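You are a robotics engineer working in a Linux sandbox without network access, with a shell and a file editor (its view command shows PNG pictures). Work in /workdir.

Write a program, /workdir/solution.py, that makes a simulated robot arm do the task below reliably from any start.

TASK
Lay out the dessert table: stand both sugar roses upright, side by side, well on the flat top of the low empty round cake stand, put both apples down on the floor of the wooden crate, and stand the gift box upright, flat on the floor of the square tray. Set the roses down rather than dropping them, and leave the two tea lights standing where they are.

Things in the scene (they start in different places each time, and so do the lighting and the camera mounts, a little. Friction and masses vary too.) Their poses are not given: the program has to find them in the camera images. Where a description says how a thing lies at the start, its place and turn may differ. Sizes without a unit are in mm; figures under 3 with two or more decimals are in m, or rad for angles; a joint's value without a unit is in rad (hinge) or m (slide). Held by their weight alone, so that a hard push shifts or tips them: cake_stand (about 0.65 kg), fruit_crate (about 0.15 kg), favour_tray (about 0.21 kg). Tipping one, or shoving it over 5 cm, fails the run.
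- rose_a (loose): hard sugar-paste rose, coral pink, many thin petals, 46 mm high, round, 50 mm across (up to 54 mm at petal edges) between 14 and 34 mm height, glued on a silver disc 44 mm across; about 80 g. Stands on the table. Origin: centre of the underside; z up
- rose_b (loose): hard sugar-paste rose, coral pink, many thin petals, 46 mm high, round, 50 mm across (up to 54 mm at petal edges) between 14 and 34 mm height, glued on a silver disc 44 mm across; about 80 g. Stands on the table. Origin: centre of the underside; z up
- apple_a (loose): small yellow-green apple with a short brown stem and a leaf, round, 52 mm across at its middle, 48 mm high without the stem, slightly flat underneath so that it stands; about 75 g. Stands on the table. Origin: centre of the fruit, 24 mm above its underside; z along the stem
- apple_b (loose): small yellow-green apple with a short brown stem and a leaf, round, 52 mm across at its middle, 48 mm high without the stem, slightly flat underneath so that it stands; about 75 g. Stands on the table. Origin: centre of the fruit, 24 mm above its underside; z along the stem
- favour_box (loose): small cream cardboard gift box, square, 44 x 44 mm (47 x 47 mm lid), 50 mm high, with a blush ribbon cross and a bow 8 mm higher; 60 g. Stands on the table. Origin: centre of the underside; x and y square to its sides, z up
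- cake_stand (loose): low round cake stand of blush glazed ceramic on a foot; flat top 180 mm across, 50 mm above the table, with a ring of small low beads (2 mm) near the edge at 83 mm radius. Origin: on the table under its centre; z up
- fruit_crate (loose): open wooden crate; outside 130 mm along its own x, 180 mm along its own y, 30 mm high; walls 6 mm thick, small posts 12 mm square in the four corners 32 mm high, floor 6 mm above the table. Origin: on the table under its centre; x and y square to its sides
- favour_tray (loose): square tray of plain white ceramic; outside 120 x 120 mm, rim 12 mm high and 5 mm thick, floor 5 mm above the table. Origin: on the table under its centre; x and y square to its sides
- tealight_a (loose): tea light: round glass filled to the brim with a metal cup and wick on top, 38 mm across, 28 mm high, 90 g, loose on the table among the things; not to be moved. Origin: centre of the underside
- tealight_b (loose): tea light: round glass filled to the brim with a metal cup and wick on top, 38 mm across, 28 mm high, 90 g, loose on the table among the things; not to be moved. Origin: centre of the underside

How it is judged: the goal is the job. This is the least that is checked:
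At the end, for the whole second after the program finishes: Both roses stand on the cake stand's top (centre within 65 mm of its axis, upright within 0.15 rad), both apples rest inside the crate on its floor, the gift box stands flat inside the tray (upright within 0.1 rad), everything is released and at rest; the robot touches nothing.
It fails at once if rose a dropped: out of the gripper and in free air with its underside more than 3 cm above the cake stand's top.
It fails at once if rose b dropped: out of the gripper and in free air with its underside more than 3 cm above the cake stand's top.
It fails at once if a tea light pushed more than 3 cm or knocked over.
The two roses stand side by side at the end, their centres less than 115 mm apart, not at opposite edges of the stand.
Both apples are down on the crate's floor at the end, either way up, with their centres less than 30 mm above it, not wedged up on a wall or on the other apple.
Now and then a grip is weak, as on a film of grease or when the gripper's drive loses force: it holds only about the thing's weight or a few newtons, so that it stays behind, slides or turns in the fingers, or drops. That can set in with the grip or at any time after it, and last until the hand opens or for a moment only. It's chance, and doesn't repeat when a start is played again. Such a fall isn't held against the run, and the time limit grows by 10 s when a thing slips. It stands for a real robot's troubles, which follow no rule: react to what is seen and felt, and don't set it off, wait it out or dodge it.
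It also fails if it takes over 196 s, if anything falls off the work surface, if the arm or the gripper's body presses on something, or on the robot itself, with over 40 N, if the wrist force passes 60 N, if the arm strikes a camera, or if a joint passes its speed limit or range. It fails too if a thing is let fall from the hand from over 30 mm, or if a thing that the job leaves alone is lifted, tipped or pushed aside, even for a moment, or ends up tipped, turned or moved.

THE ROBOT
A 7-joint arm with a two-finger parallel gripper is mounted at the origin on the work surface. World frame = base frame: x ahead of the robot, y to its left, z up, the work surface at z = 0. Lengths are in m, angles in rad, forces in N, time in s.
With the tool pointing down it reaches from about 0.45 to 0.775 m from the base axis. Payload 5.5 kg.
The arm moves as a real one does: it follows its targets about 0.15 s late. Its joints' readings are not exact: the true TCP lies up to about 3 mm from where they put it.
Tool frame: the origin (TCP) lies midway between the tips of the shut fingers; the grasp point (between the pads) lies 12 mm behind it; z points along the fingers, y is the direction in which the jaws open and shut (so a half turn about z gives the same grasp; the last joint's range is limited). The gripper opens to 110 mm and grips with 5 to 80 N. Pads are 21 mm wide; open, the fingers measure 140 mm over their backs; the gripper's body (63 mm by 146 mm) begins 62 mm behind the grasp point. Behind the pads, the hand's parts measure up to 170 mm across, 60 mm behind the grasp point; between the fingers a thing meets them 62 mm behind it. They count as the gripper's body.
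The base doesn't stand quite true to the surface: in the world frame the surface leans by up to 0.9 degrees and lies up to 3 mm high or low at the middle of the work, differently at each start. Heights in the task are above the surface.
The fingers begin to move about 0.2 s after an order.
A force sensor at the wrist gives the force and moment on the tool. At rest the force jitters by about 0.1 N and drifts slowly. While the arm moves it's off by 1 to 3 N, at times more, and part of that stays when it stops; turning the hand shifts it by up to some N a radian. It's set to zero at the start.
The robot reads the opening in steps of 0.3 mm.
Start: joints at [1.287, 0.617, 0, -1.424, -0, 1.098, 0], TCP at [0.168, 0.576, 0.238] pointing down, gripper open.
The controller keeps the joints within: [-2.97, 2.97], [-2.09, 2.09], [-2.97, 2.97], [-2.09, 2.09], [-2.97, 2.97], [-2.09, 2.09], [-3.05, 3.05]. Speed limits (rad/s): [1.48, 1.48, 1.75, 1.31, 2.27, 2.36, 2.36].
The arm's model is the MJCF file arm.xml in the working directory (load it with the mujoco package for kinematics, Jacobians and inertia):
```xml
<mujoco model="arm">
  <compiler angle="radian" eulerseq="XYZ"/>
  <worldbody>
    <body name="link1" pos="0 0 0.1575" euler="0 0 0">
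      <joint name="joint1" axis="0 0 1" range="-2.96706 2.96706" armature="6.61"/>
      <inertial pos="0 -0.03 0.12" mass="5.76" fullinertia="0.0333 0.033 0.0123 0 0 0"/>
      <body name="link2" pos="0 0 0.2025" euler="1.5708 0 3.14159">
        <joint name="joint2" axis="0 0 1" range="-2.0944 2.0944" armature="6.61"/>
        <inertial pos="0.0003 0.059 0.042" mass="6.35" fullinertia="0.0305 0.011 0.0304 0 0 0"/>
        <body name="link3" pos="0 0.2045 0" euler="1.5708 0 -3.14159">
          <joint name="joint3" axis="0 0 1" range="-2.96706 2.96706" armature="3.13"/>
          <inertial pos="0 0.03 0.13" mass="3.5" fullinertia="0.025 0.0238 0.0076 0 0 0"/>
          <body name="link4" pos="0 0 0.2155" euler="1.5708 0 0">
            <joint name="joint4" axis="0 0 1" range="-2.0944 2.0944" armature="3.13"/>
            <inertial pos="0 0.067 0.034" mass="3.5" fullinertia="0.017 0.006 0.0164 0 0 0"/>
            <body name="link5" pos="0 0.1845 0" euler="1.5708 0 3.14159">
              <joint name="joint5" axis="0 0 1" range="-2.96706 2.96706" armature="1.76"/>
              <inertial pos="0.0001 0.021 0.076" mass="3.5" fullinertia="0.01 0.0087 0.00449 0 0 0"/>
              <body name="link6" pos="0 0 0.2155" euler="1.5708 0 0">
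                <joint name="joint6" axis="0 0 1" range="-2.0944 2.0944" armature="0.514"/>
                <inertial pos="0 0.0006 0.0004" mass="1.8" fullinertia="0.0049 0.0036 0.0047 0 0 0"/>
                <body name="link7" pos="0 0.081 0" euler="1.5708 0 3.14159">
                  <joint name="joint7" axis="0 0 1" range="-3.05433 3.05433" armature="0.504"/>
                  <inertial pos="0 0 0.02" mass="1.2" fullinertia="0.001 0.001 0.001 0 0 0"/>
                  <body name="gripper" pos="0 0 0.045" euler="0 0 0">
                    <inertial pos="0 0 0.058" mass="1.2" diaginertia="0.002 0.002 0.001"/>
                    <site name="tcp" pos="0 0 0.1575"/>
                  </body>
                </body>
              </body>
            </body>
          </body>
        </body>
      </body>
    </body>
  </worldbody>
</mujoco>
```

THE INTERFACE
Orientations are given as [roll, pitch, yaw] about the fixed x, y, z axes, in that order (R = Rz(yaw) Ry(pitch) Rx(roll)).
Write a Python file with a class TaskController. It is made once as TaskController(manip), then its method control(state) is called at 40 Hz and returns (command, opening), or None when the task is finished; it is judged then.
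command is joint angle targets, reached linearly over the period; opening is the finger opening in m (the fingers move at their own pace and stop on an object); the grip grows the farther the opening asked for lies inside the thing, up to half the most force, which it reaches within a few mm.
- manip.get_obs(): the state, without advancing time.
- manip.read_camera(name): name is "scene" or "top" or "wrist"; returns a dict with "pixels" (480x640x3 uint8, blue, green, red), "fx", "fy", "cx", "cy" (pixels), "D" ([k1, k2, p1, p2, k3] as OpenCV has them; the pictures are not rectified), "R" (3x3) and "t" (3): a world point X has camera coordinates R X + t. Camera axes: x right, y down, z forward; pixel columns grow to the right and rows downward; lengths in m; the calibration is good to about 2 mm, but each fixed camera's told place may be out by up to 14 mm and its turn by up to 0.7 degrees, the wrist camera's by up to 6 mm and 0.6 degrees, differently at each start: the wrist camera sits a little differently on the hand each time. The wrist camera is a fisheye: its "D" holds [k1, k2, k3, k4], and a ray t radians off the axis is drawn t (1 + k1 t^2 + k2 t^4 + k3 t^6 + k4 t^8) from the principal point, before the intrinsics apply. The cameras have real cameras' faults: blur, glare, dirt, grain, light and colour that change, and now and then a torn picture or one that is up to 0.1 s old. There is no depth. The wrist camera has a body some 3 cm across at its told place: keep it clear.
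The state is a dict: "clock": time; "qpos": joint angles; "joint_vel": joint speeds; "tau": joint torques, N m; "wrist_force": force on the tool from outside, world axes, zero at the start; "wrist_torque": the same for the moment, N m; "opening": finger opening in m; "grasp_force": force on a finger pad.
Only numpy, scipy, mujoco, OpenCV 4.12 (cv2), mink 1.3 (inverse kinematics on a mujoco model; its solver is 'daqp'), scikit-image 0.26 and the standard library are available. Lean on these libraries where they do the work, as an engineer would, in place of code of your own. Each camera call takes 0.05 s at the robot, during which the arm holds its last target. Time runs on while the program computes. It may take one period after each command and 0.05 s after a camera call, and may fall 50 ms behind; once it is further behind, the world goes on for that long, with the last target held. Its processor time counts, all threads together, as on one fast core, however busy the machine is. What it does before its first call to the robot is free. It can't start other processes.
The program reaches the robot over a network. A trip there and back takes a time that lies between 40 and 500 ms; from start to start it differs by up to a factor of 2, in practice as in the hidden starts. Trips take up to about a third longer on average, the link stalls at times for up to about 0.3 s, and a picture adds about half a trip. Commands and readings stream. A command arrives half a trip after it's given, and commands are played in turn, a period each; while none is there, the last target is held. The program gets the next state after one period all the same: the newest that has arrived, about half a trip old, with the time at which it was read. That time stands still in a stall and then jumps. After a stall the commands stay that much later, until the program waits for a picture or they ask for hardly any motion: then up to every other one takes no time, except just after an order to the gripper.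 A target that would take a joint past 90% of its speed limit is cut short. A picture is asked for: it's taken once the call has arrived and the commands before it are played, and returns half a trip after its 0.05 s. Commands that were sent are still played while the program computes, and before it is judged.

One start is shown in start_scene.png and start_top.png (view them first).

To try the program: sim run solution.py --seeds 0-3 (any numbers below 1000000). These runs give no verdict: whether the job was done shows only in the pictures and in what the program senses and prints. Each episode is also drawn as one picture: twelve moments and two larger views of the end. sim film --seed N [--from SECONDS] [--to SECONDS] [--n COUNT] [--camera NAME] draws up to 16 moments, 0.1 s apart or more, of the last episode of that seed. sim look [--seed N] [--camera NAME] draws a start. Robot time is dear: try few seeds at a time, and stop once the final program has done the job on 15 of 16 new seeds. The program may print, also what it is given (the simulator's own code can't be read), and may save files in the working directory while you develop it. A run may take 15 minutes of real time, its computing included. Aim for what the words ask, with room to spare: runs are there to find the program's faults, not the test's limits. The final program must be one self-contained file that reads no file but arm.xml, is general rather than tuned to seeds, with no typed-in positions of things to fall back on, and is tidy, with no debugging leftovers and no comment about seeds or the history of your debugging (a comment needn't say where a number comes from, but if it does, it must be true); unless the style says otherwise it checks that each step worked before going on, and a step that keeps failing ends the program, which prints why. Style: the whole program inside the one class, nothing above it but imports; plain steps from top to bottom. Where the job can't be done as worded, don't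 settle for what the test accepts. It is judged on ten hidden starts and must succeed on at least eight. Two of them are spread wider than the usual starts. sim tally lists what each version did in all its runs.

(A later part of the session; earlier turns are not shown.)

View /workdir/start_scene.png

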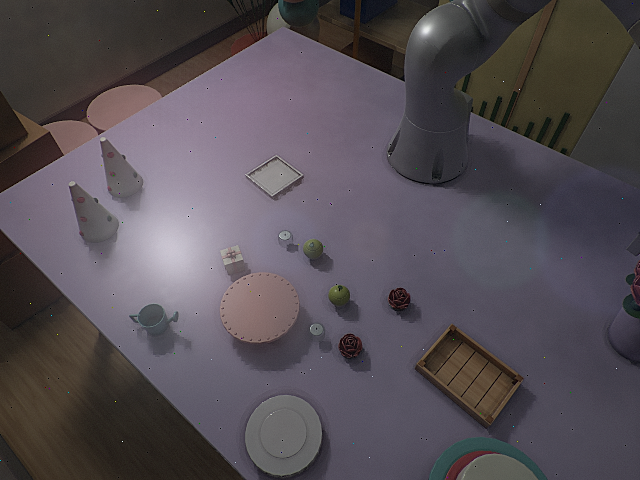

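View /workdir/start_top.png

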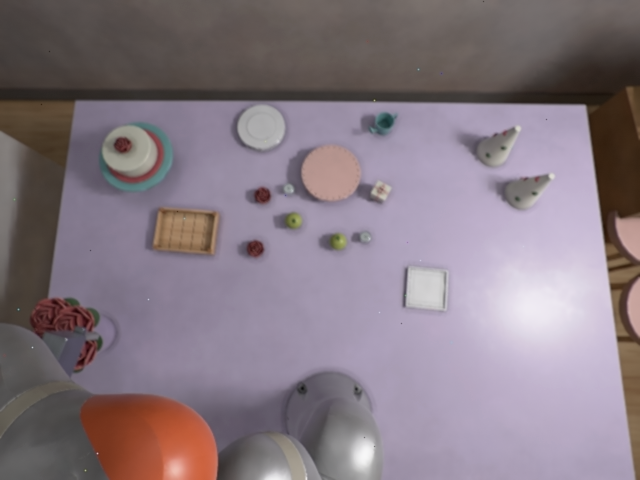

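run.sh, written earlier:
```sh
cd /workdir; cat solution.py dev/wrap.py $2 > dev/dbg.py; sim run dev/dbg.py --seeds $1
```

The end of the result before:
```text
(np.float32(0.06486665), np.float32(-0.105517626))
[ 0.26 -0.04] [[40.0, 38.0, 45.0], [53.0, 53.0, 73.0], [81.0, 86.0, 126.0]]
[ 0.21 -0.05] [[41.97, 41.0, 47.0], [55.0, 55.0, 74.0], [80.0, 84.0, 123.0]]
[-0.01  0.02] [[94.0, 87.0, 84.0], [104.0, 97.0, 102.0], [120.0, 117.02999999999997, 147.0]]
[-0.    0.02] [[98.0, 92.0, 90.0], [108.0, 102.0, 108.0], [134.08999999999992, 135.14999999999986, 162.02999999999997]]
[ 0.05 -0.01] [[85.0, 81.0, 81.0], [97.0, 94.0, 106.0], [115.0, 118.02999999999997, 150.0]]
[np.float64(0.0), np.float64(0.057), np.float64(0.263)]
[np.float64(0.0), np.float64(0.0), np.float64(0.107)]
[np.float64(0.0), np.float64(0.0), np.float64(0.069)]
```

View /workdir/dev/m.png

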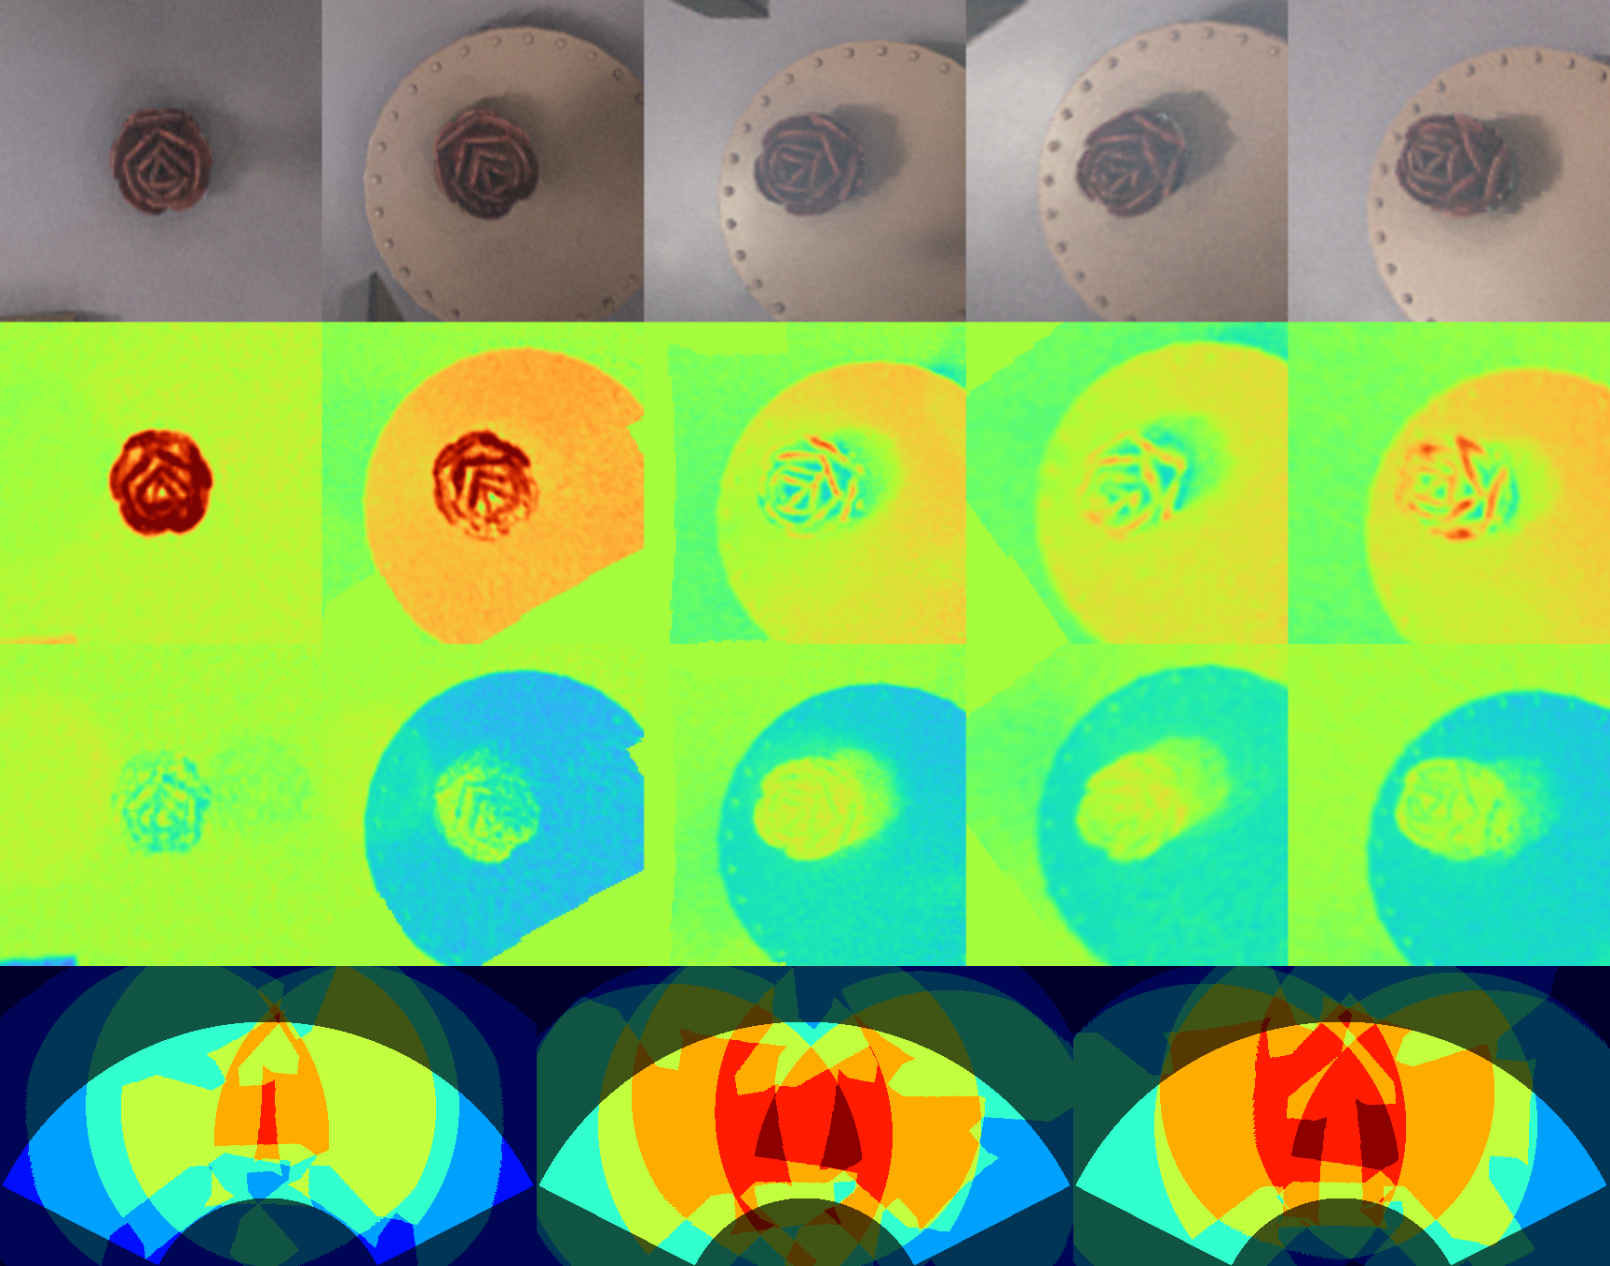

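```bash
cd /workdir; rm dev/data/r_*; PYTHONPATH=dev python - <<'EOF'
from ed import Ed
e=Ed()
e.between("        for bearing, radius, height, turn in [","            yield from self.move([radius",'''        for bearing, radius, height, turn in self.SURVEY:
''')
e.rep("""
    # rings:""","""
    # Bearing, radius, height and turn of the hand for the pictures of the whole table.
    SURVEY = [(0.8, 0.45, 0.28, 0), (0.5, 0.50, 0.26, 1.0), (0, 0.45, 0.27, 0), (-0.5, 0.50, 0.26, -1.0),
              (-0.8, 0.45, 0.28, 0), (-0.55, 0.66, 0.26, -2.0), (0, 0.68, 0.22, -2.8), (0.5, 0.66, 0.27, -2.6)]

    # rings:""")
e.save()
EOF
cat > dev/h3.py <<'EOF'

Dev=TaskController
class TaskController(Dev):
    def lay_table(s):
        s.target = np.array(s.state["qpos"]); x, y, z = s.hand_at(s.target)[0]
        s.pose = np.array([x, y, z, -s.target[6], 0.0])
        yield from s.move([0.92 * x, 0.92 * y, z + 0.07, 0, 0])
        s.find_all((yield from s.survey()))
        print([(t.kind,(t.xy*1e3).round().tolist(),round(float(t.yaw),2)) for t in s.things[:3]])
EOF
for s in 21 23 26 2; do bash dev/run.sh $s dev/h3.py | grep -E "ran|crate|cam"; mv dev/data/r_* dev/data/S$s.pkl; done
python - <<'EOF'
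import sys,pickle,cv2,numpy as np
sys.path.insert(0,'.')
from solution import TaskController as T
rows=[]
for s in (21,23,26,2):
    rec=pickle.load(open(f'dev/data/S{s}.pkl','rb'))[0]; c=T(None); V=[c.make_view(r[1],*c.hand_at(r[3]),0.11) for r in rec]
    M=c.top_down(V,0.028).transpose(1,0,2)[::-1,::-1]
    g=lambda a,s: cv2.applyColorMap(np.clip(128+a*128/s,0,255).astype(np.uint8),cv2.COLORMAP_TURBO)
    im=rec[4][1]['pixels'].astype('f4'); im=np.clip(im*140/np.median(im[150:250,200:440]),0,255).astype('u1')[40:360]
    rows.append(np.hstack([g(M[...,0],.3),g(M[...,1],.45),im]))
cv2.imwrite('dev/m.png',np.vstack(rows))
EOF
```

View /workdir/dev/m.png

```text
seed 21: ran (18.41 s, 1.4 s of it while the program computed)
    crate 0.77/0.32; stand 0.85/0.05; tray 0.84/0.14; apple 0.89; apple 0.87/0.01; rose 0.79; rose 0.71/0.01; box 0.60/0.21; tea light 0.63; tea light 0.54/0.31; 
    cam [ 2.02  2.69  2.47  0.98  0.15 -3.25] [ 2.31 -2.66 -7.37]
    [('crate', [365.0, 246.0], 2.92), ('stand', [442.0, -282.0], -0.0), ('tray', [697.0, -131.0], 1.57)]
seed 23: ran (18.65 s, 1.27 s of it while the program computed)
    crate 0.67/0.24; stand 0.81/0.05; tray 0.90/0.14; apple 0.91; apple 0.88/0.00; rose 0.78; rose 0.71/0.02; box 0.45/0.12; tea light 0.63; tea light 0.60/0.34; 
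    cam [-0.94  0.81  6.63  1.53  4.75 -4.92] [ 4.48  5.96 -6.88]
    [('crate', [378.0, -442.0], 0.18), ('stand', [573.0, 65.0], -0.0), ('tray', [381.0, 453.0], 0.25)]
seed 26: ran (18.22 s, 1.29 s of it while the program computed)
    crate 0.80/0.20; stand 0.87/0.05; tray 0.90/0.15; apple 0.90; apple 0.71/0.00; rose 0.72; rose 0.50/0.00; box 0.51/0.14; tea light 0.70; tea light 0.60/0.11; 
    cam [-1.98 -6.84  8.47  0.59  5.56  0.49] [ 0.86  2.42 -7.07]
    [('crate', [568.0, 386.0], 3.06), ('stand', [375.0, -243.0], 0.0), ('tray', [665.0, -53.0], 0.27)]
seed 2: ran (18.68 s, 1.87 s of it while the program computed)
    crate 0.82/0.24; stand 0.95/0.13; tray 0.85/0.15; apple 0.81; apple 0.56/0.00; rose 0.77; rose 0.46/0.00; box 0.58/0.09; tea light 0.59; tea light 0.47/0.11; 
    cam [1.65 0.75 7.78 1.9  5.66 0.73] [ 0.72  1.62 15.49]
    [('crate', [662.0, -34.0], 2.86), ('stand', [351.0, -415.0], -0.0), ('tray', [458.0, 364.0], 0.24)]
```

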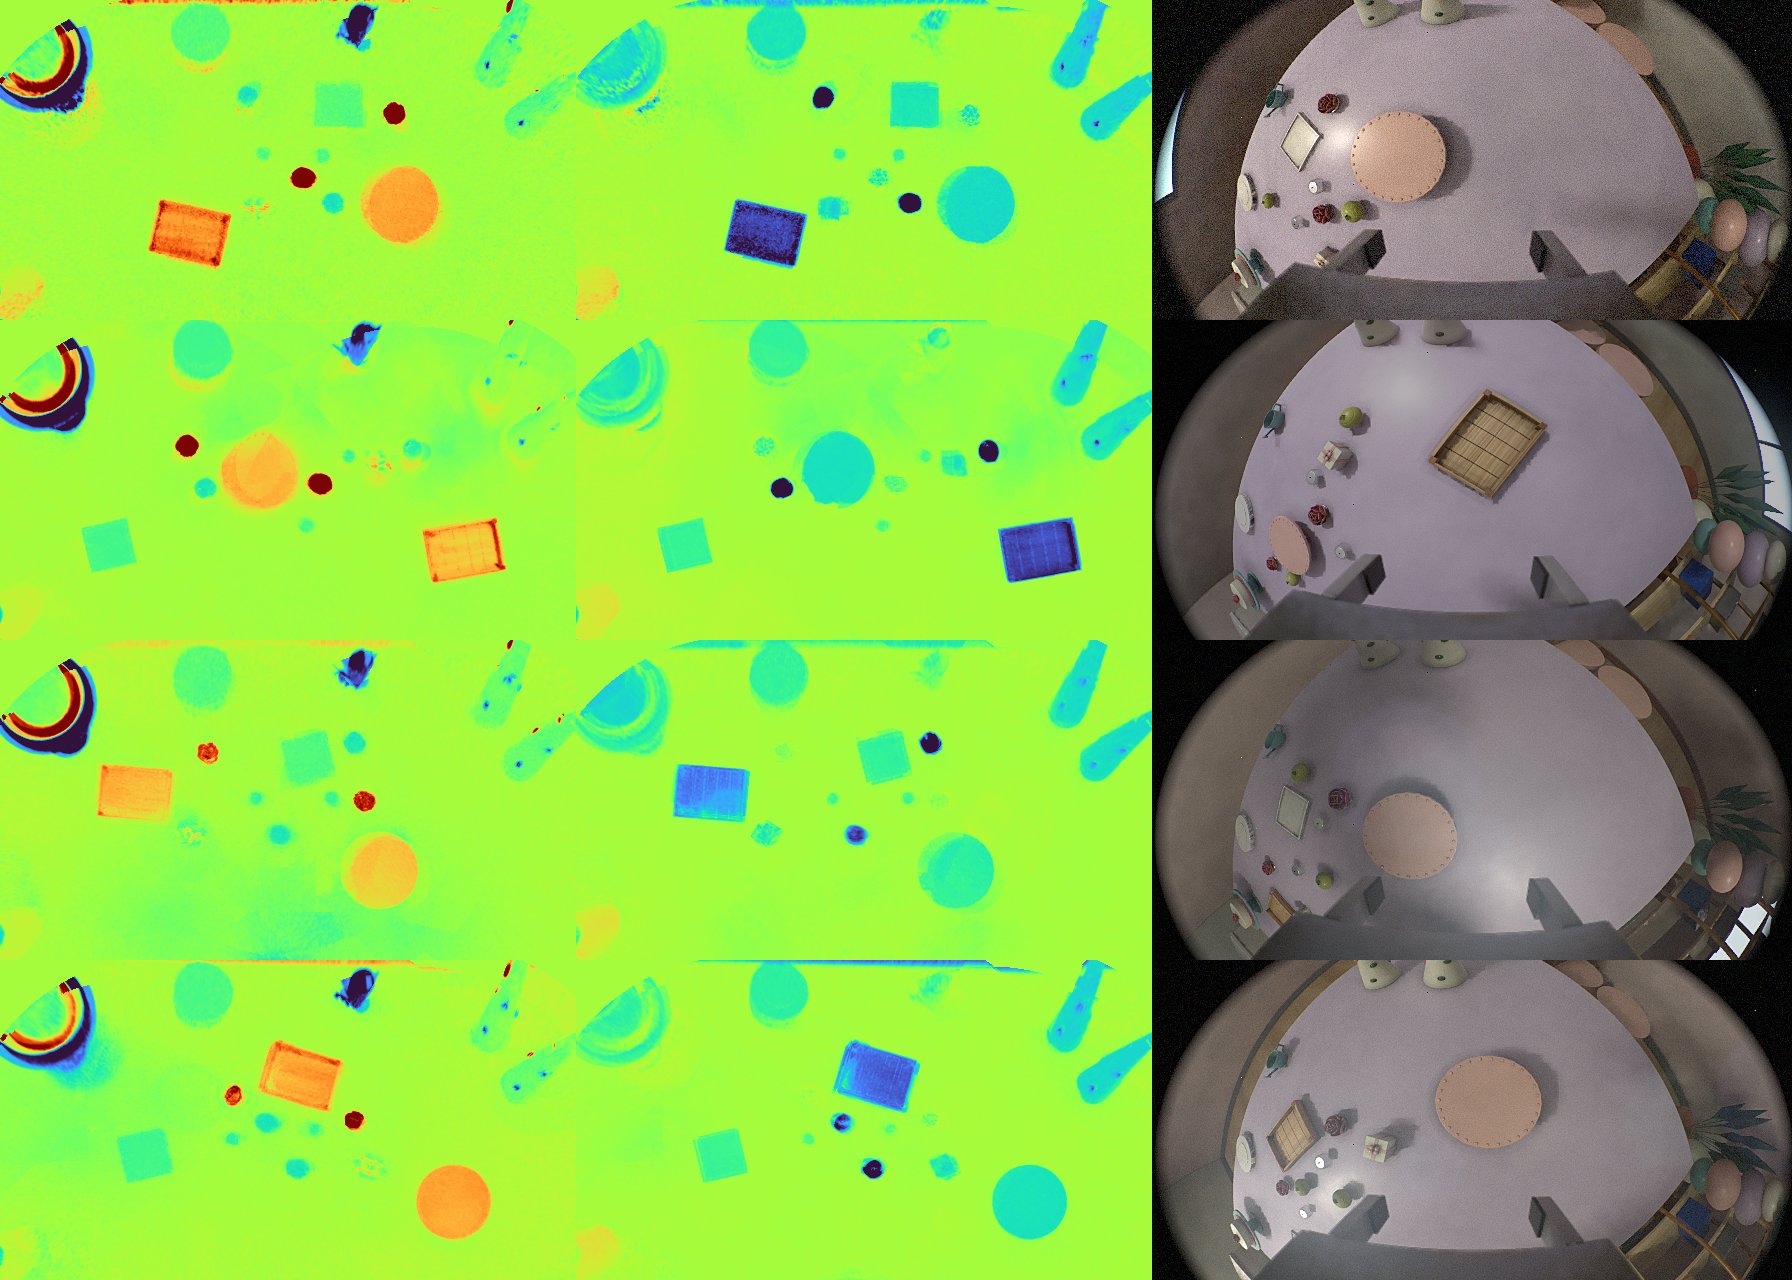

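```bash
cd /workdir; ls dev/data; cat solution.py
```

```text
A0.pkl
A1.pkl
A2.pkl
A20.pkl
A22.pkl
A24.pkl
A25.pkl
A26.pkl
A27.pkl
A3.pkl
A5.pkl
S2.pkl
S21.pkl
S23.pkl
S26.pkl
lying5.pkl
lying7.pkl
s11.pkl
s12.pkl
s5.pkl
s7.pkl
s9.pkl
import cv2
import mink
import mujoco
import numpy as np
from types import SimpleNamespace
from scipy.interpolate import CubicSpline
from scipy.optimize import least_squares
from scipy.spatial import cKDTree
from scipy.spatial.transform import Rotation


class TaskController:
    """Lays out the dessert table, using the wrist camera and the wrist force.

    Colours are (log R/G, log B/G) less the table's own, which cancels shadows and
    the colour of the light. Heights are above the table. A hand pose is
    (x, y, height, turn, lean) of the grasp point: turn is the yaw counted from the
    direction away from the base, lean is the tilt about the jaws' axis.
    """

    PERIOD = 0.025
    SPEED_LIMITS = np.array([1.48, 1.48, 1.75, 1.31, 2.27, 2.36, 2.36])
    OPEN = 0.110
    TIP = 0.012             # from the grasp point to the finger tips
    CRUISE = 0.145          # height of the empty hand on its way
    HEADROOM = 0.025        # between a carried thing and whatever it passes over
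    MIDDLE = 0.024          # of every loose thing above its support, whichever way up
    CELL = 0.0025           # of the top-down maps
    TRIES = 5               # for each thing
    LAST_CHECK = 185.0      # no time is left after this for a second look at what was placed

    # Bearing, radius, height and turn of the hand for the pictures of the whole table.
    SURVEY = [(0.8, 0.45, 0.28, 0), (0.5, 0.50, 0.26, 1.0), (0, 0.45, 0.27, 0), (-0.5, 0.50, 0.26, -1.0),
              (-0.8, 0.45, 0.28, 0), (-0.55, 0.66, 0.26, -2.0), (0, 0.68, 0.22, -2.8), (0.5, 0.66, 0.27, -2.6)]

    # rings: (half width, height) of the outline; aspect: y width over x width, None if round;
    # level: the height at which the thing is looked for; floor: where things rest on or in it.
    KINDS = {
        "crate": dict(count=1, colour=(0.15, -0.38), aspect=180 / 130, level=0.028, top=0.032,
                      floor=0.006, rings=[(0.065, 0.0), (0.065, 0.030)]),
        "stand": dict(count=1, colour=(0.13, -0.16), aspect=None, level=0.050, top=0.052,
                      floor=0.050, rings=[(0.090, 0.045), (0.090, 0.050)]),
        "tray": dict(count=1, colour=(-0.075, -0.14), aspect=1.0, level=0.008, top=0.012,
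                     floor=0.005, rings=[(0.060, 0.0), (0.060, 0.012)]),
        "apple": dict(count=2, colour=(-0.10, -0.56), aspect=None, level=0.028, top=0.058,
                      width=0.051, grip=0.023, goal="crate",
                      rings=[(0.010, 0.0), (0.019, 0.007), (0.0245, 0.016), (0.026, 0.024),
                             (0.0245, 0.032), (0.019, 0.041), (0.010, 0.047)]),
        "rose": dict(count=2, colour=(0.38, -0.09), aspect=None, level=0.028, top=0.046,
                     width=0.051, grip=0.025, goal="stand",
                     rings=[(0.015, 0.005), (0.024, 0.016), (0.025, 0.026), (0.020, 0.036), (0.012, 0.045)]),
        "box": dict(count=1, colour=(-0.02, -0.17), aspect=1.0, level=0.028, top=0.058,
                    width=0.046, grip=0.030, goal="tray",
                    rings=[(0.022, 0.0), (0.022, 0.020), (0.0235, 0.039), (0.0235, 0.050)]),
        "tea light": dict(count=2, colour=(-0.085, -0.10), aspect=None, level=0.028, top=0.034,
                          rings=[(0.019, 0.021), (0.019, 0.028)]),
    }
    SILVER, CREAM, BLUSH = (-0.07, -0.08), (-0.06, -0.19), (0.11, -0.17)

    def __init__(self, manip):
        cv2.setNumThreads(1)
        self.manip = manip
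        self.model = mujoco.MjModel.from_xml_path("arm.xml")
        self.arm = mink.Configuration(self.model)
        self.reach = mink.FrameTask("tcp", "site", position_cost=1.0, orientation_cost=0.05)
        self.straight = mink.PostureTask(self.model, cost=[0, 0, 0.02, 0, 0, 0, 0])
        self.straight.set_target(np.zeros(7))
        self.limits = [mink.ConfigurationLimit(self.model, min_distance_from_limits=0.025)]
        self.state = self.target = self.pose = None
        self.opening = self.OPEN
        self.held = self.lost_at = None
        self.weakened = False
        self.steps = self.lay_table()
        self.camera_error = np.zeros(6)     # turn and shift of the wrist camera on its mount
        self.plane = np.zeros(3)            # the table's height mid-work and its two slopes
        self.things = []
        self.decor = np.zeros((0, 3))
        self.grid = np.dstack(np.meshgrid(np.arange(0.15, 0.95, self.CELL),
                                          np.arange(-0.72, 0.72, self.CELL)))

    def control(self, state):
        self.state = state
        try:
            next(self.steps)
        except StopIteration:
            print("The table is laid.")
            return None
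        except RuntimeError as reason:
            print(f"Stopped: {reason}")
            return None
        return self.target, self.opening

    # ---------------------------------------------------------------- the job

    def lay_table(self):
        self.target = np.array(self.state["qpos"])
        x, y, z = self.hand_at(self.target)[0]
        self.pose = np.array([x, y, z, -self.target[6], 0.0])
        yield from self.move([0.92 * x, 0.92 * y, z + 0.07, 0, 0])

        for _ in range(2):
            views = yield from self.survey()
            missing = self.find_all(views)
            if not missing:
                break
        else:
            raise RuntimeError(f"cannot find a {missing}")

        loose = [thing for thing in self.things if hasattr(thing, "goal")]
        loose.sort(key=lambda thing: thing.kind == "rose")      # roses on the stand would hinder the hand
        while not all(map(self.in_place, loose)):
            while todo := [thing for thing in loose if not self.in_place(thing)]:
                last = max(todo, key=lambda thing: min(self.grasps(thing)[0].room, 0.008))
                yield from self.deliver(last)
            for thing in loose[::-1]:
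                if thing is not last and self.state["clock"] < self.LAST_CHECK:
                    yield from self.examine(thing)

    def deliver(self, thing):
        """One try at bringing a thing to its place, and a look at where it ended up."""
        thing.tries += 1
        if thing.tries > self.TRIES:
            raise RuntimeError(f"the {thing.kind} is not in place after {self.TRIES} tries")
        yield from self.examine(thing)
        if self.in_place(thing):
            return
        if (yield from self.pick(thing)):
            yield from self.place(thing)
        yield from self.retreat()
        yield from self.examine(thing)

    def in_place(self, thing):
        goal = self.named(thing.goal)[0]
        if thing.support is not goal or thing.attitude[2, 2] < 0.9:
            return False
        if thing.kind == "rose":
            return 0.020 < np.linalg.norm(thing.xy - goal.xy) < 0.052
        return self.footprint(goal.kind, thing.xy - goal.xy, goal.yaw, -0.029 if thing.kind == "apple" else -0.037)

    def survey(self):
        """Pictures of the whole work area, with the hand turned several ways for the calibration."""
        views = []
        for bearing, radius, height, turn in self.SURVEY:
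            yield from self.move([radius * np.cos(bearing), radius * np.sin(bearing), height, turn, 0])
            views += yield from self.look(1)
        return views

    def examine(self, thing):
        """Look at a thing from close above until it is seen where and how it was expected.
        In doubt look from another side too; if it is not near, search the whole table."""
        for _ in range(6):
            xy, attitude, support = thing.xy, thing.attitude, thing.support
            above = xy * np.clip(np.linalg.norm(xy), 0.425, 0.78) / np.linalg.norm(xy)
            turns = [grasp.pose[3] for grasp in self.grasps(thing)]
            yield from self.move([*above, self.CRUISE, turns[0], 0])
            views = yield from self.look(2)
            match = self.search(thing, views, 0.16)
            if match.quality < 0.65 or match.margin < 0.03:
                turn = next((turn for turn in turns if 2 < abs(turn - turns[0]) < 4), -np.copysign(1.5, turns[0]))
                yield from self.move([*above, self.CRUISE, turn, 0])
                views = views[:1] + (yield from self.look(1))
                match = self.search(thing, views, 0.16)
            if match.quality < 0.65:
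                views = yield from self.survey()
                match = self.search(thing, views, 2.0)
                if match.quality < 0.5:
                    raise RuntimeError(f"cannot find the {thing.kind} any more")

            thing.xy, thing.yaw, thing.attitude = match.xy, match.yaw, match.attitude
            thing.support = self.support_at(match.xy)
            if thing.support is None and thing.attitude[2, 2] > 0.5:
                if self.fit([thing], views)[0] < 0.5:
                    thing.xy, thing.yaw = match.xy, match.yaw
            if (np.linalg.norm(thing.xy - xy) < 0.005 and thing.support is support
                    and np.allclose(thing.attitude, attitude)):
                return
        raise RuntimeError(f"the {thing.kind} is not seen at rest")

    def pick(self, thing):
        """Grip a thing; False if that did not work."""
        grasp = self.first_reachable(self.grasps(thing), thing)
        self.opening = grasp.opening
        yield from self.move([*grasp.pose[:2], self.CRUISE, grasp.pose[3], 0])
        yield from self.lean(grasp.pose[4])
        yield from self.settle()
        if not (yield from self.move(grasp.pose, speed=0.10, guarded=True)):
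            print(f"The hand met something on its way down to the {thing.kind}.")
            return False
        yield from self.settle()
        for _ in range(3):
            yield from self.set_fingers(thing.width - 0.012, 0.08)
            between = abs(self.state["opening"] - thing.width) < 0.007
            if between and self.state["grasp_force"] > 30:
                self.opening = self.state["opening"] - 0.005
                self.held, self.lost_at, self.weakened = thing, None, False
                return True
            print(f"No firm grip on the {thing.kind}.")
            yield from self.set_fingers(grasp.opening, 0.15)
            if not between:
                break
        return False

    def place(self, thing):
        """Carry the held thing low over the table and set it down upright, by feel."""
        if thing.attitude[2, 2] < 0.5 and self.pose[4] == 0:
            # Taken from above while it lies: turn it crosswise, where the arm can lean over it.
            goal = thing.support
            spots = self.rank(thing, [(np.array([*self.pose[:3], turn, 0]), 0)
                                      for turn in (-1.9, -1.6, -1.3, 1.3, 1.6, 1.9)], (0.008, 0.005))
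        else:
            goal = self.named(thing.goal)[0]
            spots = self.spots(thing, goal)
        spot = self.first_reachable(spots, thing)
        bulge, height = self.route(thing, spot.pose)
        yield from self.move([*self.pose[:2], height, *self.pose[3:]], speed=0.08)
        yield from self.settle()
        if self.lost_at is None:
            yield from self.lean(0)
            yield from self.move([*spot.pose[:2], height, spot.pose[3], 0], speed=0.15, bulge=bulge)
            yield from self.lean(spot.pose[4])
            yield from self.settle()
        if self.lost_at is None:
            yield from self.touch_down(spot.pose[2])
        self.held = None
        if self.lost_at is None:
            thing.xy, thing.support, thing.attitude = spot.pose[:2].copy(), goal, np.eye(3)
            yield from self.set_fingers(spot.opening, 0.06)
        else:
            print(f"The {thing.kind} slipped from the hand.")
            thing.xy = self.lost_at

    def retreat(self):
        yield from self.move([*self.pose[:2], self.CRUISE, *self.pose[3:]], speed=0.12)
        self.opening = self.OPEN
        yield from self.lean(0)

    # ---------------------------------------------------------------- planning

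    def named(self, kind):
        return [thing for thing in self.things if thing.kind == kind]

    def obstacles(self, besides):
        """Points on and in everything but one thing."""
        clouds = []
        for thing in self.things:
            if thing is not besides:
                points, axis = self.surface(thing), np.array([*thing.xy, 0])
                scales = (1, 0.91) if thing.kind in ("crate", "tray") else (1, 0.85, 0.7, 0.4)
                clouds += [axis + (points - axis) * [scale, scale, 1] for scale in scales]
        return np.vstack(clouds)

    def room(self, pose, opening, points):
        """The least distance from the hand to the points; negative if they are in it."""
        local = (points - pose[:3]) @ self.axes(pose)
        parts = self.hand_parts(opening)
        outside = np.abs(local[:, None] - parts[:, 0]) - parts[:, 1]
        return (np.linalg.norm(np.maximum(outside, 0), axis=2) + np.minimum(outside.max(2), 0)).min(initial=1)

    def turns(self, xy, yaws):
        """The hand's turns, within the last joint's range, that give these yaws at a place."""
        turns = (np.asarray(yaws) - np.arctan2(xy[1], xy[0]) + np.pi) % (2 * np.pi) - np.pi
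        turns = np.r_[turns, turns - 2 * np.pi * np.sign(turns)]
        return turns[np.abs(turns) < 2.9]

    def rank(self, thing, choices, gaps):
        """Order (pose, cost) choices for the open hand round a thing, the roomiest first."""
        obstacles, ranked = self.obstacles(thing), []
        for pose, cost in choices:
            wrist = self.to_world(pose[:3]) - 0.2715 * self.axes(pose)[:, 2]
            if not 0.421 < np.linalg.norm(wrist - [0, 0, 0.36]) < 0.812:
                continue
            near, decor = (cloud[np.linalg.norm(cloud[:, :2] - pose[:2], axis=1) < radius]
                           for cloud, radius in ((obstacles, 0.13 + 0.2 * abs(pose[4])), (self.decor, 0.25)))
            cost += 0.0004 * abs(pose[3] - self.pose[3]) + 0.0003 * abs(pose[3])
            cost += np.interp(self.room(pose, self.OPEN, decor), [-0.03, 0.02, 0.10], [0.04, 0.004, 0])
            for gap in gaps:
                opening = thing.width + 2 * gap
                room = self.room(pose, opening, near)
                merit = min(room, 1.5 * gap) + 0.1 * min(room, 0.03) - cost
                ranked.append(SimpleNamespace(pose=pose, opening=opening, room=room, merit=merit))
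        if not ranked:
            raise RuntimeError(f"the {thing.kind} or its place is out of reach")
        return sorted(ranked, key=lambda choice: -choice.merit)

    def grasps(self, thing):
        """Ways to take a thing. An upright one is taken from above, with a lean only where the
        arm cannot reach straight down. A fallen one is taken at 45 degrees from its top end,
        so that leaning the hand as far the other way stands it up; failing that, from above."""
< truncated lines 311-606 >
...elf.grid.shape[:2], level)]))
        layers = np.full((len(views), *self.grid.shape), np.nan, np.float32)
        for layer, view in zip(layers, views):
            steep = np.linalg.norm(self.grid - view.eye[:2], axis=2) < 1.3 * view.eye[2]
            pixels = np.full(self.grid.shape, -9.0)
            pixels[steep] = self.project(view, points[steep])
            layer[:] = self.sample(view, pixels)
        count = np.isfinite(layers).sum(0, keepdims=True)
        middle = np.take_along_axis(np.sort(layers, axis=0), np.r_[(count - 1) // 2, count // 2], 0)
        return np.nan_to_num(middle.mean(0))

    # ---------------------------------------------------------------- finding things

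    @staticmethod
    def likeness(colours, colour):
        """0 to 1: how well hue and strength agree with a kind's colour."""
        ratio = (colours[..., 0] + 1j * colours[..., 1]) / complex(*colour)
        strength = np.log(np.abs(ratio) + 1e-6)
        return np.exp(-(np.angle(ratio) / 0.6) ** 2 - (strength / 0.8) ** 4).astype(np.float32)

    def footprint(self, kind, offsets, yaw, margin=0.0):
        """Which offsets from a thing's centre lie on it, seen from above."""
        aspect = self.KINDS[kind]["aspect"]
        half = max(self.KINDS[kind]["rings"])[0]
        if not aspect:
            return np.linalg.norm(offsets, axis=-1) < half + margin
        local = np.abs(offsets @ self.spin(yaw)[:2, :2])
        return (local < np.array([half, half * aspect]) + margin).all(-1)

    def best_match(self, kind, colours, allowed):
        """(score, place, yaw) of the patch that has a kind's colour and size."""
        likeness = self.likeness(colours, self.KINDS[kind]["colour"])
        aspect = self.KINDS[kind]["aspect"]
        span = np.arange(-52, 53) * self.CELL
        offsets = np.dstack(np.meshgrid(span, span))
        best = (-np.inf, None, 0.0)
        for yaw in np.arange(0, np.pi / 2 if aspect == 1 else np.pi, 0.13) if aspect else [0.0]:
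            inside = self.footprint(kind, offsets, yaw)
            rim = self.footprint(kind, offsets, yaw, 0.012) & ~inside
            score = cv2.filter2D(likeness, -1, inside / inside.sum() - rim / rim.sum())
            cell = np.unravel_index(np.where(allowed, score, -1).argmax(), score.shape)
            if score[cell] > best[0]:
                best = (score[cell], self.grid[cell], yaw)
        return best

    def outline_in(self, thing, view, search):
        """Points of a thing's expected outline, their normals, and where its edge is really seen."""
        points = self.surface(thing)
        rays = self.to_world(points) - view.eye
        flat = rays[:, :2] / -rays[:, 2:]
        if np.linalg.norm(flat.mean(0)) > 1.3:
            return np.zeros((0, 7))
        hull = cv2.convexHull(flat.astype(np.float32), returnPoints=False)[:, 0]
        hull = np.r_[hull, hull[0]]
        arc = np.r_[0, np.linalg.norm(np.diff(flat[hull], axis=0), axis=1).cumsum()]
        stations = np.linspace(0, arc[-1], 40, endpoint=False)
        contour = np.transpose([np.interp(stations, arc, axis) for axis in points[hull].T])
        pixels = self.project(view, self.to_world(contour))
        tangent = np.roll(pixels, -1, 0) - np.roll(pixels, 1, 0)
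        tangent /= np.linalg.norm(tangent, axis=1, keepdims=True)
        normal = tangent[:, ::-1] * [1, -1]
        normal *= np.sign(np.sum(normal * (pixels - pixels.mean(0))))

        offsets = np.arange(-search - 2, search + 2.01, 0.25)
        lines = pixels[:, None] + offsets[:, None] * normal[:, None]
        profile = np.mean([self.sample(view, lines + side * tangent[:, None]) for side in (-1, 0, 1)], 0)
        behind = np.array(thing.support.colour if thing.support else (0, 0))
        contrast = thing.colour - behind
        share = np.clip((profile - behind) @ contrast / (contrast @ contrast), -0.2, 1.2)
        step = np.lib.stride_tricks.sliding_window_view(share, 17, axis=1) @ np.sign(np.arange(8, -9, -1)) / 8
        seen = np.isfinite(step).all(1) & (np.nan_to_num(step).max(1) > 0.2)
        shift = offsets[8:-8][np.nan_to_num(step).argmax(1)]
        return np.c_[contour, normal, pixels + shift[:, None] * normal][seen]

    def fit(self, things, views, calibrate=False):
        """Move things until their outlines lie on the edges seen; return each one's share of
        outline that fits. With calibrate, the camera's mount and the table's plane move too."""
        for search, scale in ((8, 2.0), (4, 1.0), (3, 0.75)):
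            edges = [(i, view, self.outline_in(thing, view, search))
                     for i, thing in enumerate(things) for view in views]
            owner = np.concatenate([np.full(len(found), i) for i, _, found in edges])
            if len(owner) < 12:
                return np.zeros(len(things))
            stack = SimpleNamespace(**vars(views[0]))
            stack.R = np.array([view.R for _, view, found in edges for _ in found])
            stack.t = np.array([view.t for _, view, found in edges for _ in found])
            points, normal, target = np.split(np.vstack([found for _, _, found in edges]), [3, 5], 1)
            centres = np.array([thing.xy for thing in things])[owner]
            arms = (points[:, :2] - centres) @ [1, 1j]
            # Each thing has a shift, a turn, and a swell in pixels, since blur moves colour edges.
            spread = np.concatenate([[0.004, 0.004, 0.2 if thing.aspect else 1e-3, 2.0] for thing in things])
            known = np.r_[self.camera_error, self.plane]
            if calibrate:
                spread = np.r_[spread, [0.001] * 3, [0.0007] * 3, 0.0006, 0.002, 0.002]
            start = np.r_[np.zeros(4 * len(things)), known][:len(spread)] / spread

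            def residuals(scaled):
                values = scaled * spread
                setup = values[-9:] if calibrate else known
                dx, dy, turn, swell = values[:4 * len(things)].reshape(-1, 4)[owner].T
                turned = arms * np.exp(1j * turn)
                moved = np.c_[centres + np.c_[turned.real + dx, turned.imag + dy], points[:, 2]]
                pixels = self.project(stack, self.to_world(moved, setup[6:]), setup[:6])
                miss = (np.sum(normal * (pixels - target), 1) + swell) / scale
                return np.r_[scale * np.sign(miss) * np.sqrt(np.log1p(miss ** 2)), 0.3 * scaled]

            result = least_squares(residuals, start, ftol=1e-4, max_nfev=8)
            values = result.x * spread
            for thing, (dx, dy, turn, _) in zip(things, values[:4 * len(things)].reshape(-1, 4)):
                thing.xy, thing.yaw = thing.xy + (dx, dy), thing.yaw + turn
            if calibrate:
                self.camera_error, self.plane = values[-9:-3], values[-3:]
        close = np.abs(result.fun[:len(owner)]) < 1
        return np.bincount(owner, close, len(things)) / (40 * len(views))

    def find_all(self, views):
        """Find every thing in the survey's pictures; return the kind that is missing, if any."""
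        maps = {level: self.top_down(views, level) for level in {kind["level"] for kind in self.KINDS.values()}}
        free = self.within(0.34, 0.81, 1.1)
        self.things = []
        for name, kind in self.KINDS.items():
            for _ in range(kind["count"]):
                score, xy, yaw = self.best_match(name, maps[kind["level"]], free)
                if score < 0.15:
                    return name
                thing = self.new_thing(name, xy, yaw)
                if hasattr(thing, "floor"):
                    inside = self.footprint(name, self.grid - xy, yaw, -0.01)
                    thing.colour = tuple(np.median(maps[thing.level][inside], axis=0))
                self.things.append(thing)
                free &= ~self.footprint(name, self.grid - xy, yaw, 0.015)
        crisp = [thing for thing in self.things if thing.kind not in ("rose", "tea light")]
        self.fit(crisp, views, calibrate=True)
        self.fit(self.named("rose") + self.named("tea light"), views)

        coloured = np.linalg.norm(cv2.blur(maps[0.028], (3, 3)), axis=2) > 0.1
        for thing in self.things:
            coloured &= ~self.footprint(thing.kind, self.grid - thing.xy, thing.yaw, 0.025)
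        coloured = cv2.morphologyEx(coloured.astype(np.uint8), cv2.MORPH_OPEN, np.ones((7, 7))) > 0
        places = self.grid[::5, ::5][(coloured & ~self.within(0, 0.74, 1.0))[::5, ::5]]
        self.decor = np.array([(x, y, z) for x, y in places for z in (0.04, 0.10, 0.16, 0.22)]).reshape(-1, 3)
        return None

    def parts(self, thing, behind):
        """A thing as convex parts, each (colour against what is behind it, points)."""
        if thing.kind == "rose":
            # The disc mirrors its surroundings; lying down, only the top of its rim shows silver.
            disc = np.array([(x, y, z) for x, y in self.ring(0.022, None) for z in (0, 0.004)])
            return [(thing.colour - behind, thing.shape), ((0, 0), disc),
                    (self.SILVER - behind, disc[disc[:, 0] < -0.014])]
        if thing.kind == "box":
            bow = np.array([(x, y, z) for x, y in self.ring(0.010, None) for z in (0.051, 0.057)])
            bands = [((0, 0, 0.050), (0.0235, 0.0035, 0)), ((0.023, 0, 0.025), (0, 0.0035, 0.025))]
            corners = np.mgrid[-1:2:2, -1:2:2, -1:2:2].reshape(3, -1).T
            ribbons = [(centre + corners * half) @ self.spin(quarter * np.pi / 2).T
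                       for centre, half in bands for quarter in range(4)]
            return [(self.CREAM - behind, thing.shape)] + [(self.BLUSH - behind, part) for part in [bow, *ribbons]]
        return [(thing.colour - behind, thing.shape)]

    def draw(self, parts, view, centre, reach):
        """Which part a camera sees in each cell of a level 1 mm grid round the centre (-1 for none).
        Parts are point sets, and later ones cover earlier ones."""
        picture = np.full((2 * reach + 1, 2 * reach + 1), -1, np.int16)
        eye = view.eye - self.to_world(centre) + centre
        for index, points in enumerate(parts):
            rays = points - eye
            flat = eye[:2] + rays[:, :2] * (centre[2] - eye[2]) / rays[:, 2:]
            cells = np.rint((flat - centre[:2]) * 1000 + reach).astype(np.int32)
            cv2.fillConvexPoly(picture, cv2.convexHull(cells), index)
        return picture

    @staticmethod
    def squash(colours):
        """Even out strong and faint colours, as glare washes them out by unknown amounts."""
        return (colours / (np.linalg.norm(colours, axis=-1, keepdims=True) + 0.15)).astype(np.float32)

    def recognise(self, thing, views, xy):
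        """The pose within 35 mm of a place in which a drawing of the thing correlates best with
        what is seen. Its quality is 1 if perfect; its margin is its lead over other attitudes."""
        views = sorted(views, key=lambda view: np.linalg.norm(view.eye[:2] - xy))[:2]
        trial = SimpleNamespace(xy=xy, support=self.support_at(xy))
        centre = np.array([*xy, self.MIDDLE + self.floor_of(trial)])
        span = np.arange(-80, 81) / 1000
        patch = self.to_world(centre + np.dstack([*np.meshgrid(span, span), np.zeros((161, 161))]))
        window = cv2.circle(np.zeros((91, 91), np.float32), (45, 45), 42, 1, -1)

        # Take the table and each of the other things out of the pictures.
        others = [self.surface(other) for other in self.things if other is not thing]
        seen, energy = [], 0
        for view in views:
            colours = self.sample(view, self.project(view, patch))
            regions = np.where(np.isfinite(colours[..., 0]), self.draw(others, view, centre, 80), -2)
            for region in set(np.unique(regions)) - {-2}:
                colours[regions == region] -= np.median(colours[regions == region], axis=0)
            seen.append(self.squash(np.nan_to_num(colours)))
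            energy += cv2.matchTemplate((seen[-1] ** 2).sum(2), window, cv2.TM_CCORR)

        poses = [(0, yaw) for yaw in np.arange(12) * np.pi / 24] if thing.aspect else [(0, 0)]
        if thing.kind != "apple":
            poses += [(np.pi / 2, yaw) for yaw in np.arange(48) * np.pi / 24]
        if thing.kind == "rose":
            poses += [(np.pi, 0)]
        parts, matches = self.parts(thing, np.array(trial.support.colour if trial.support else (0, 0))), []
        for tilt, trial.yaw in poses:
            trial.attitude = Rotation.from_euler("y", tilt).as_matrix()
            placed = [(colour, self.surface(trial, points)) for colour, points in parts]
            product = drawn = 0
            for view, colours in zip(views, seen):
                placed.sort(key=lambda part: -np.linalg.norm(part[1].mean(0) - view.eye))
                palette = self.squash(np.array([colour for colour, _ in placed] + [(0, 0)]))
                picture = palette[self.draw([points for _, points in placed], view, centre, 45)]
                product += cv2.matchTemplate(colours, picture, cv2.TM_CCORR)
                drawn += np.sum(picture ** 2)
            quality = product / np.sqrt(drawn * (energy + 0.05 * drawn))
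            row, column = np.unravel_index(quality.argmax(), quality.shape)
            matches.append(SimpleNamespace(xy=xy + (np.array([column, row]) - 35) / 1000, yaw=trial.yaw,
                                           attitude=trial.attitude, quality=quality.max()))
        best = max(matches, key=lambda match: match.quality)
        best.margin = best.quality - max((match.quality for match in matches
                                          if not np.allclose(match.attitude, best.attitude)), default=0)
        return best

    def support_at(self, xy):
        return next((other for other in self.things if hasattr(other, "floor")
                     and self.footprint(other.kind, xy - other.xy, other.yaw)), None)

    def search(self, thing, views, distance):
        """The best match for a loose thing where it was, or else within some distance of there."""
        match = self.recognise(thing, views, thing.xy)
        if match.quality > 0.75:
            return match
        allowed = (np.linalg.norm(self.grid - thing.xy, axis=2) < distance) & self.within(0.25, 0.86, 1.1)
        for other in self.things:
            if other is not thing and not hasattr(other, "floor"):
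                allowed &= np.linalg.norm(self.grid - other.xy, axis=2) > 0.035
        stand, tray = self.named("stand") + self.named("tray")
        raised = self.footprint("stand", self.grid - stand.xy, 0)[..., None]
        colours = np.where(raised, self.top_down(views, stand.floor + thing.level),
                           self.top_down(views, thing.level))
        places = [self.best_match(thing.kind, colours, allowed)[1]]
        if thing.kind == "box":
            places.append(tray.xy)      # cream on white hardly shows in the map
        return max([match] + [self.recognise(thing, views, xy) for xy in places],
                   key=lambda match: match.quality)
```

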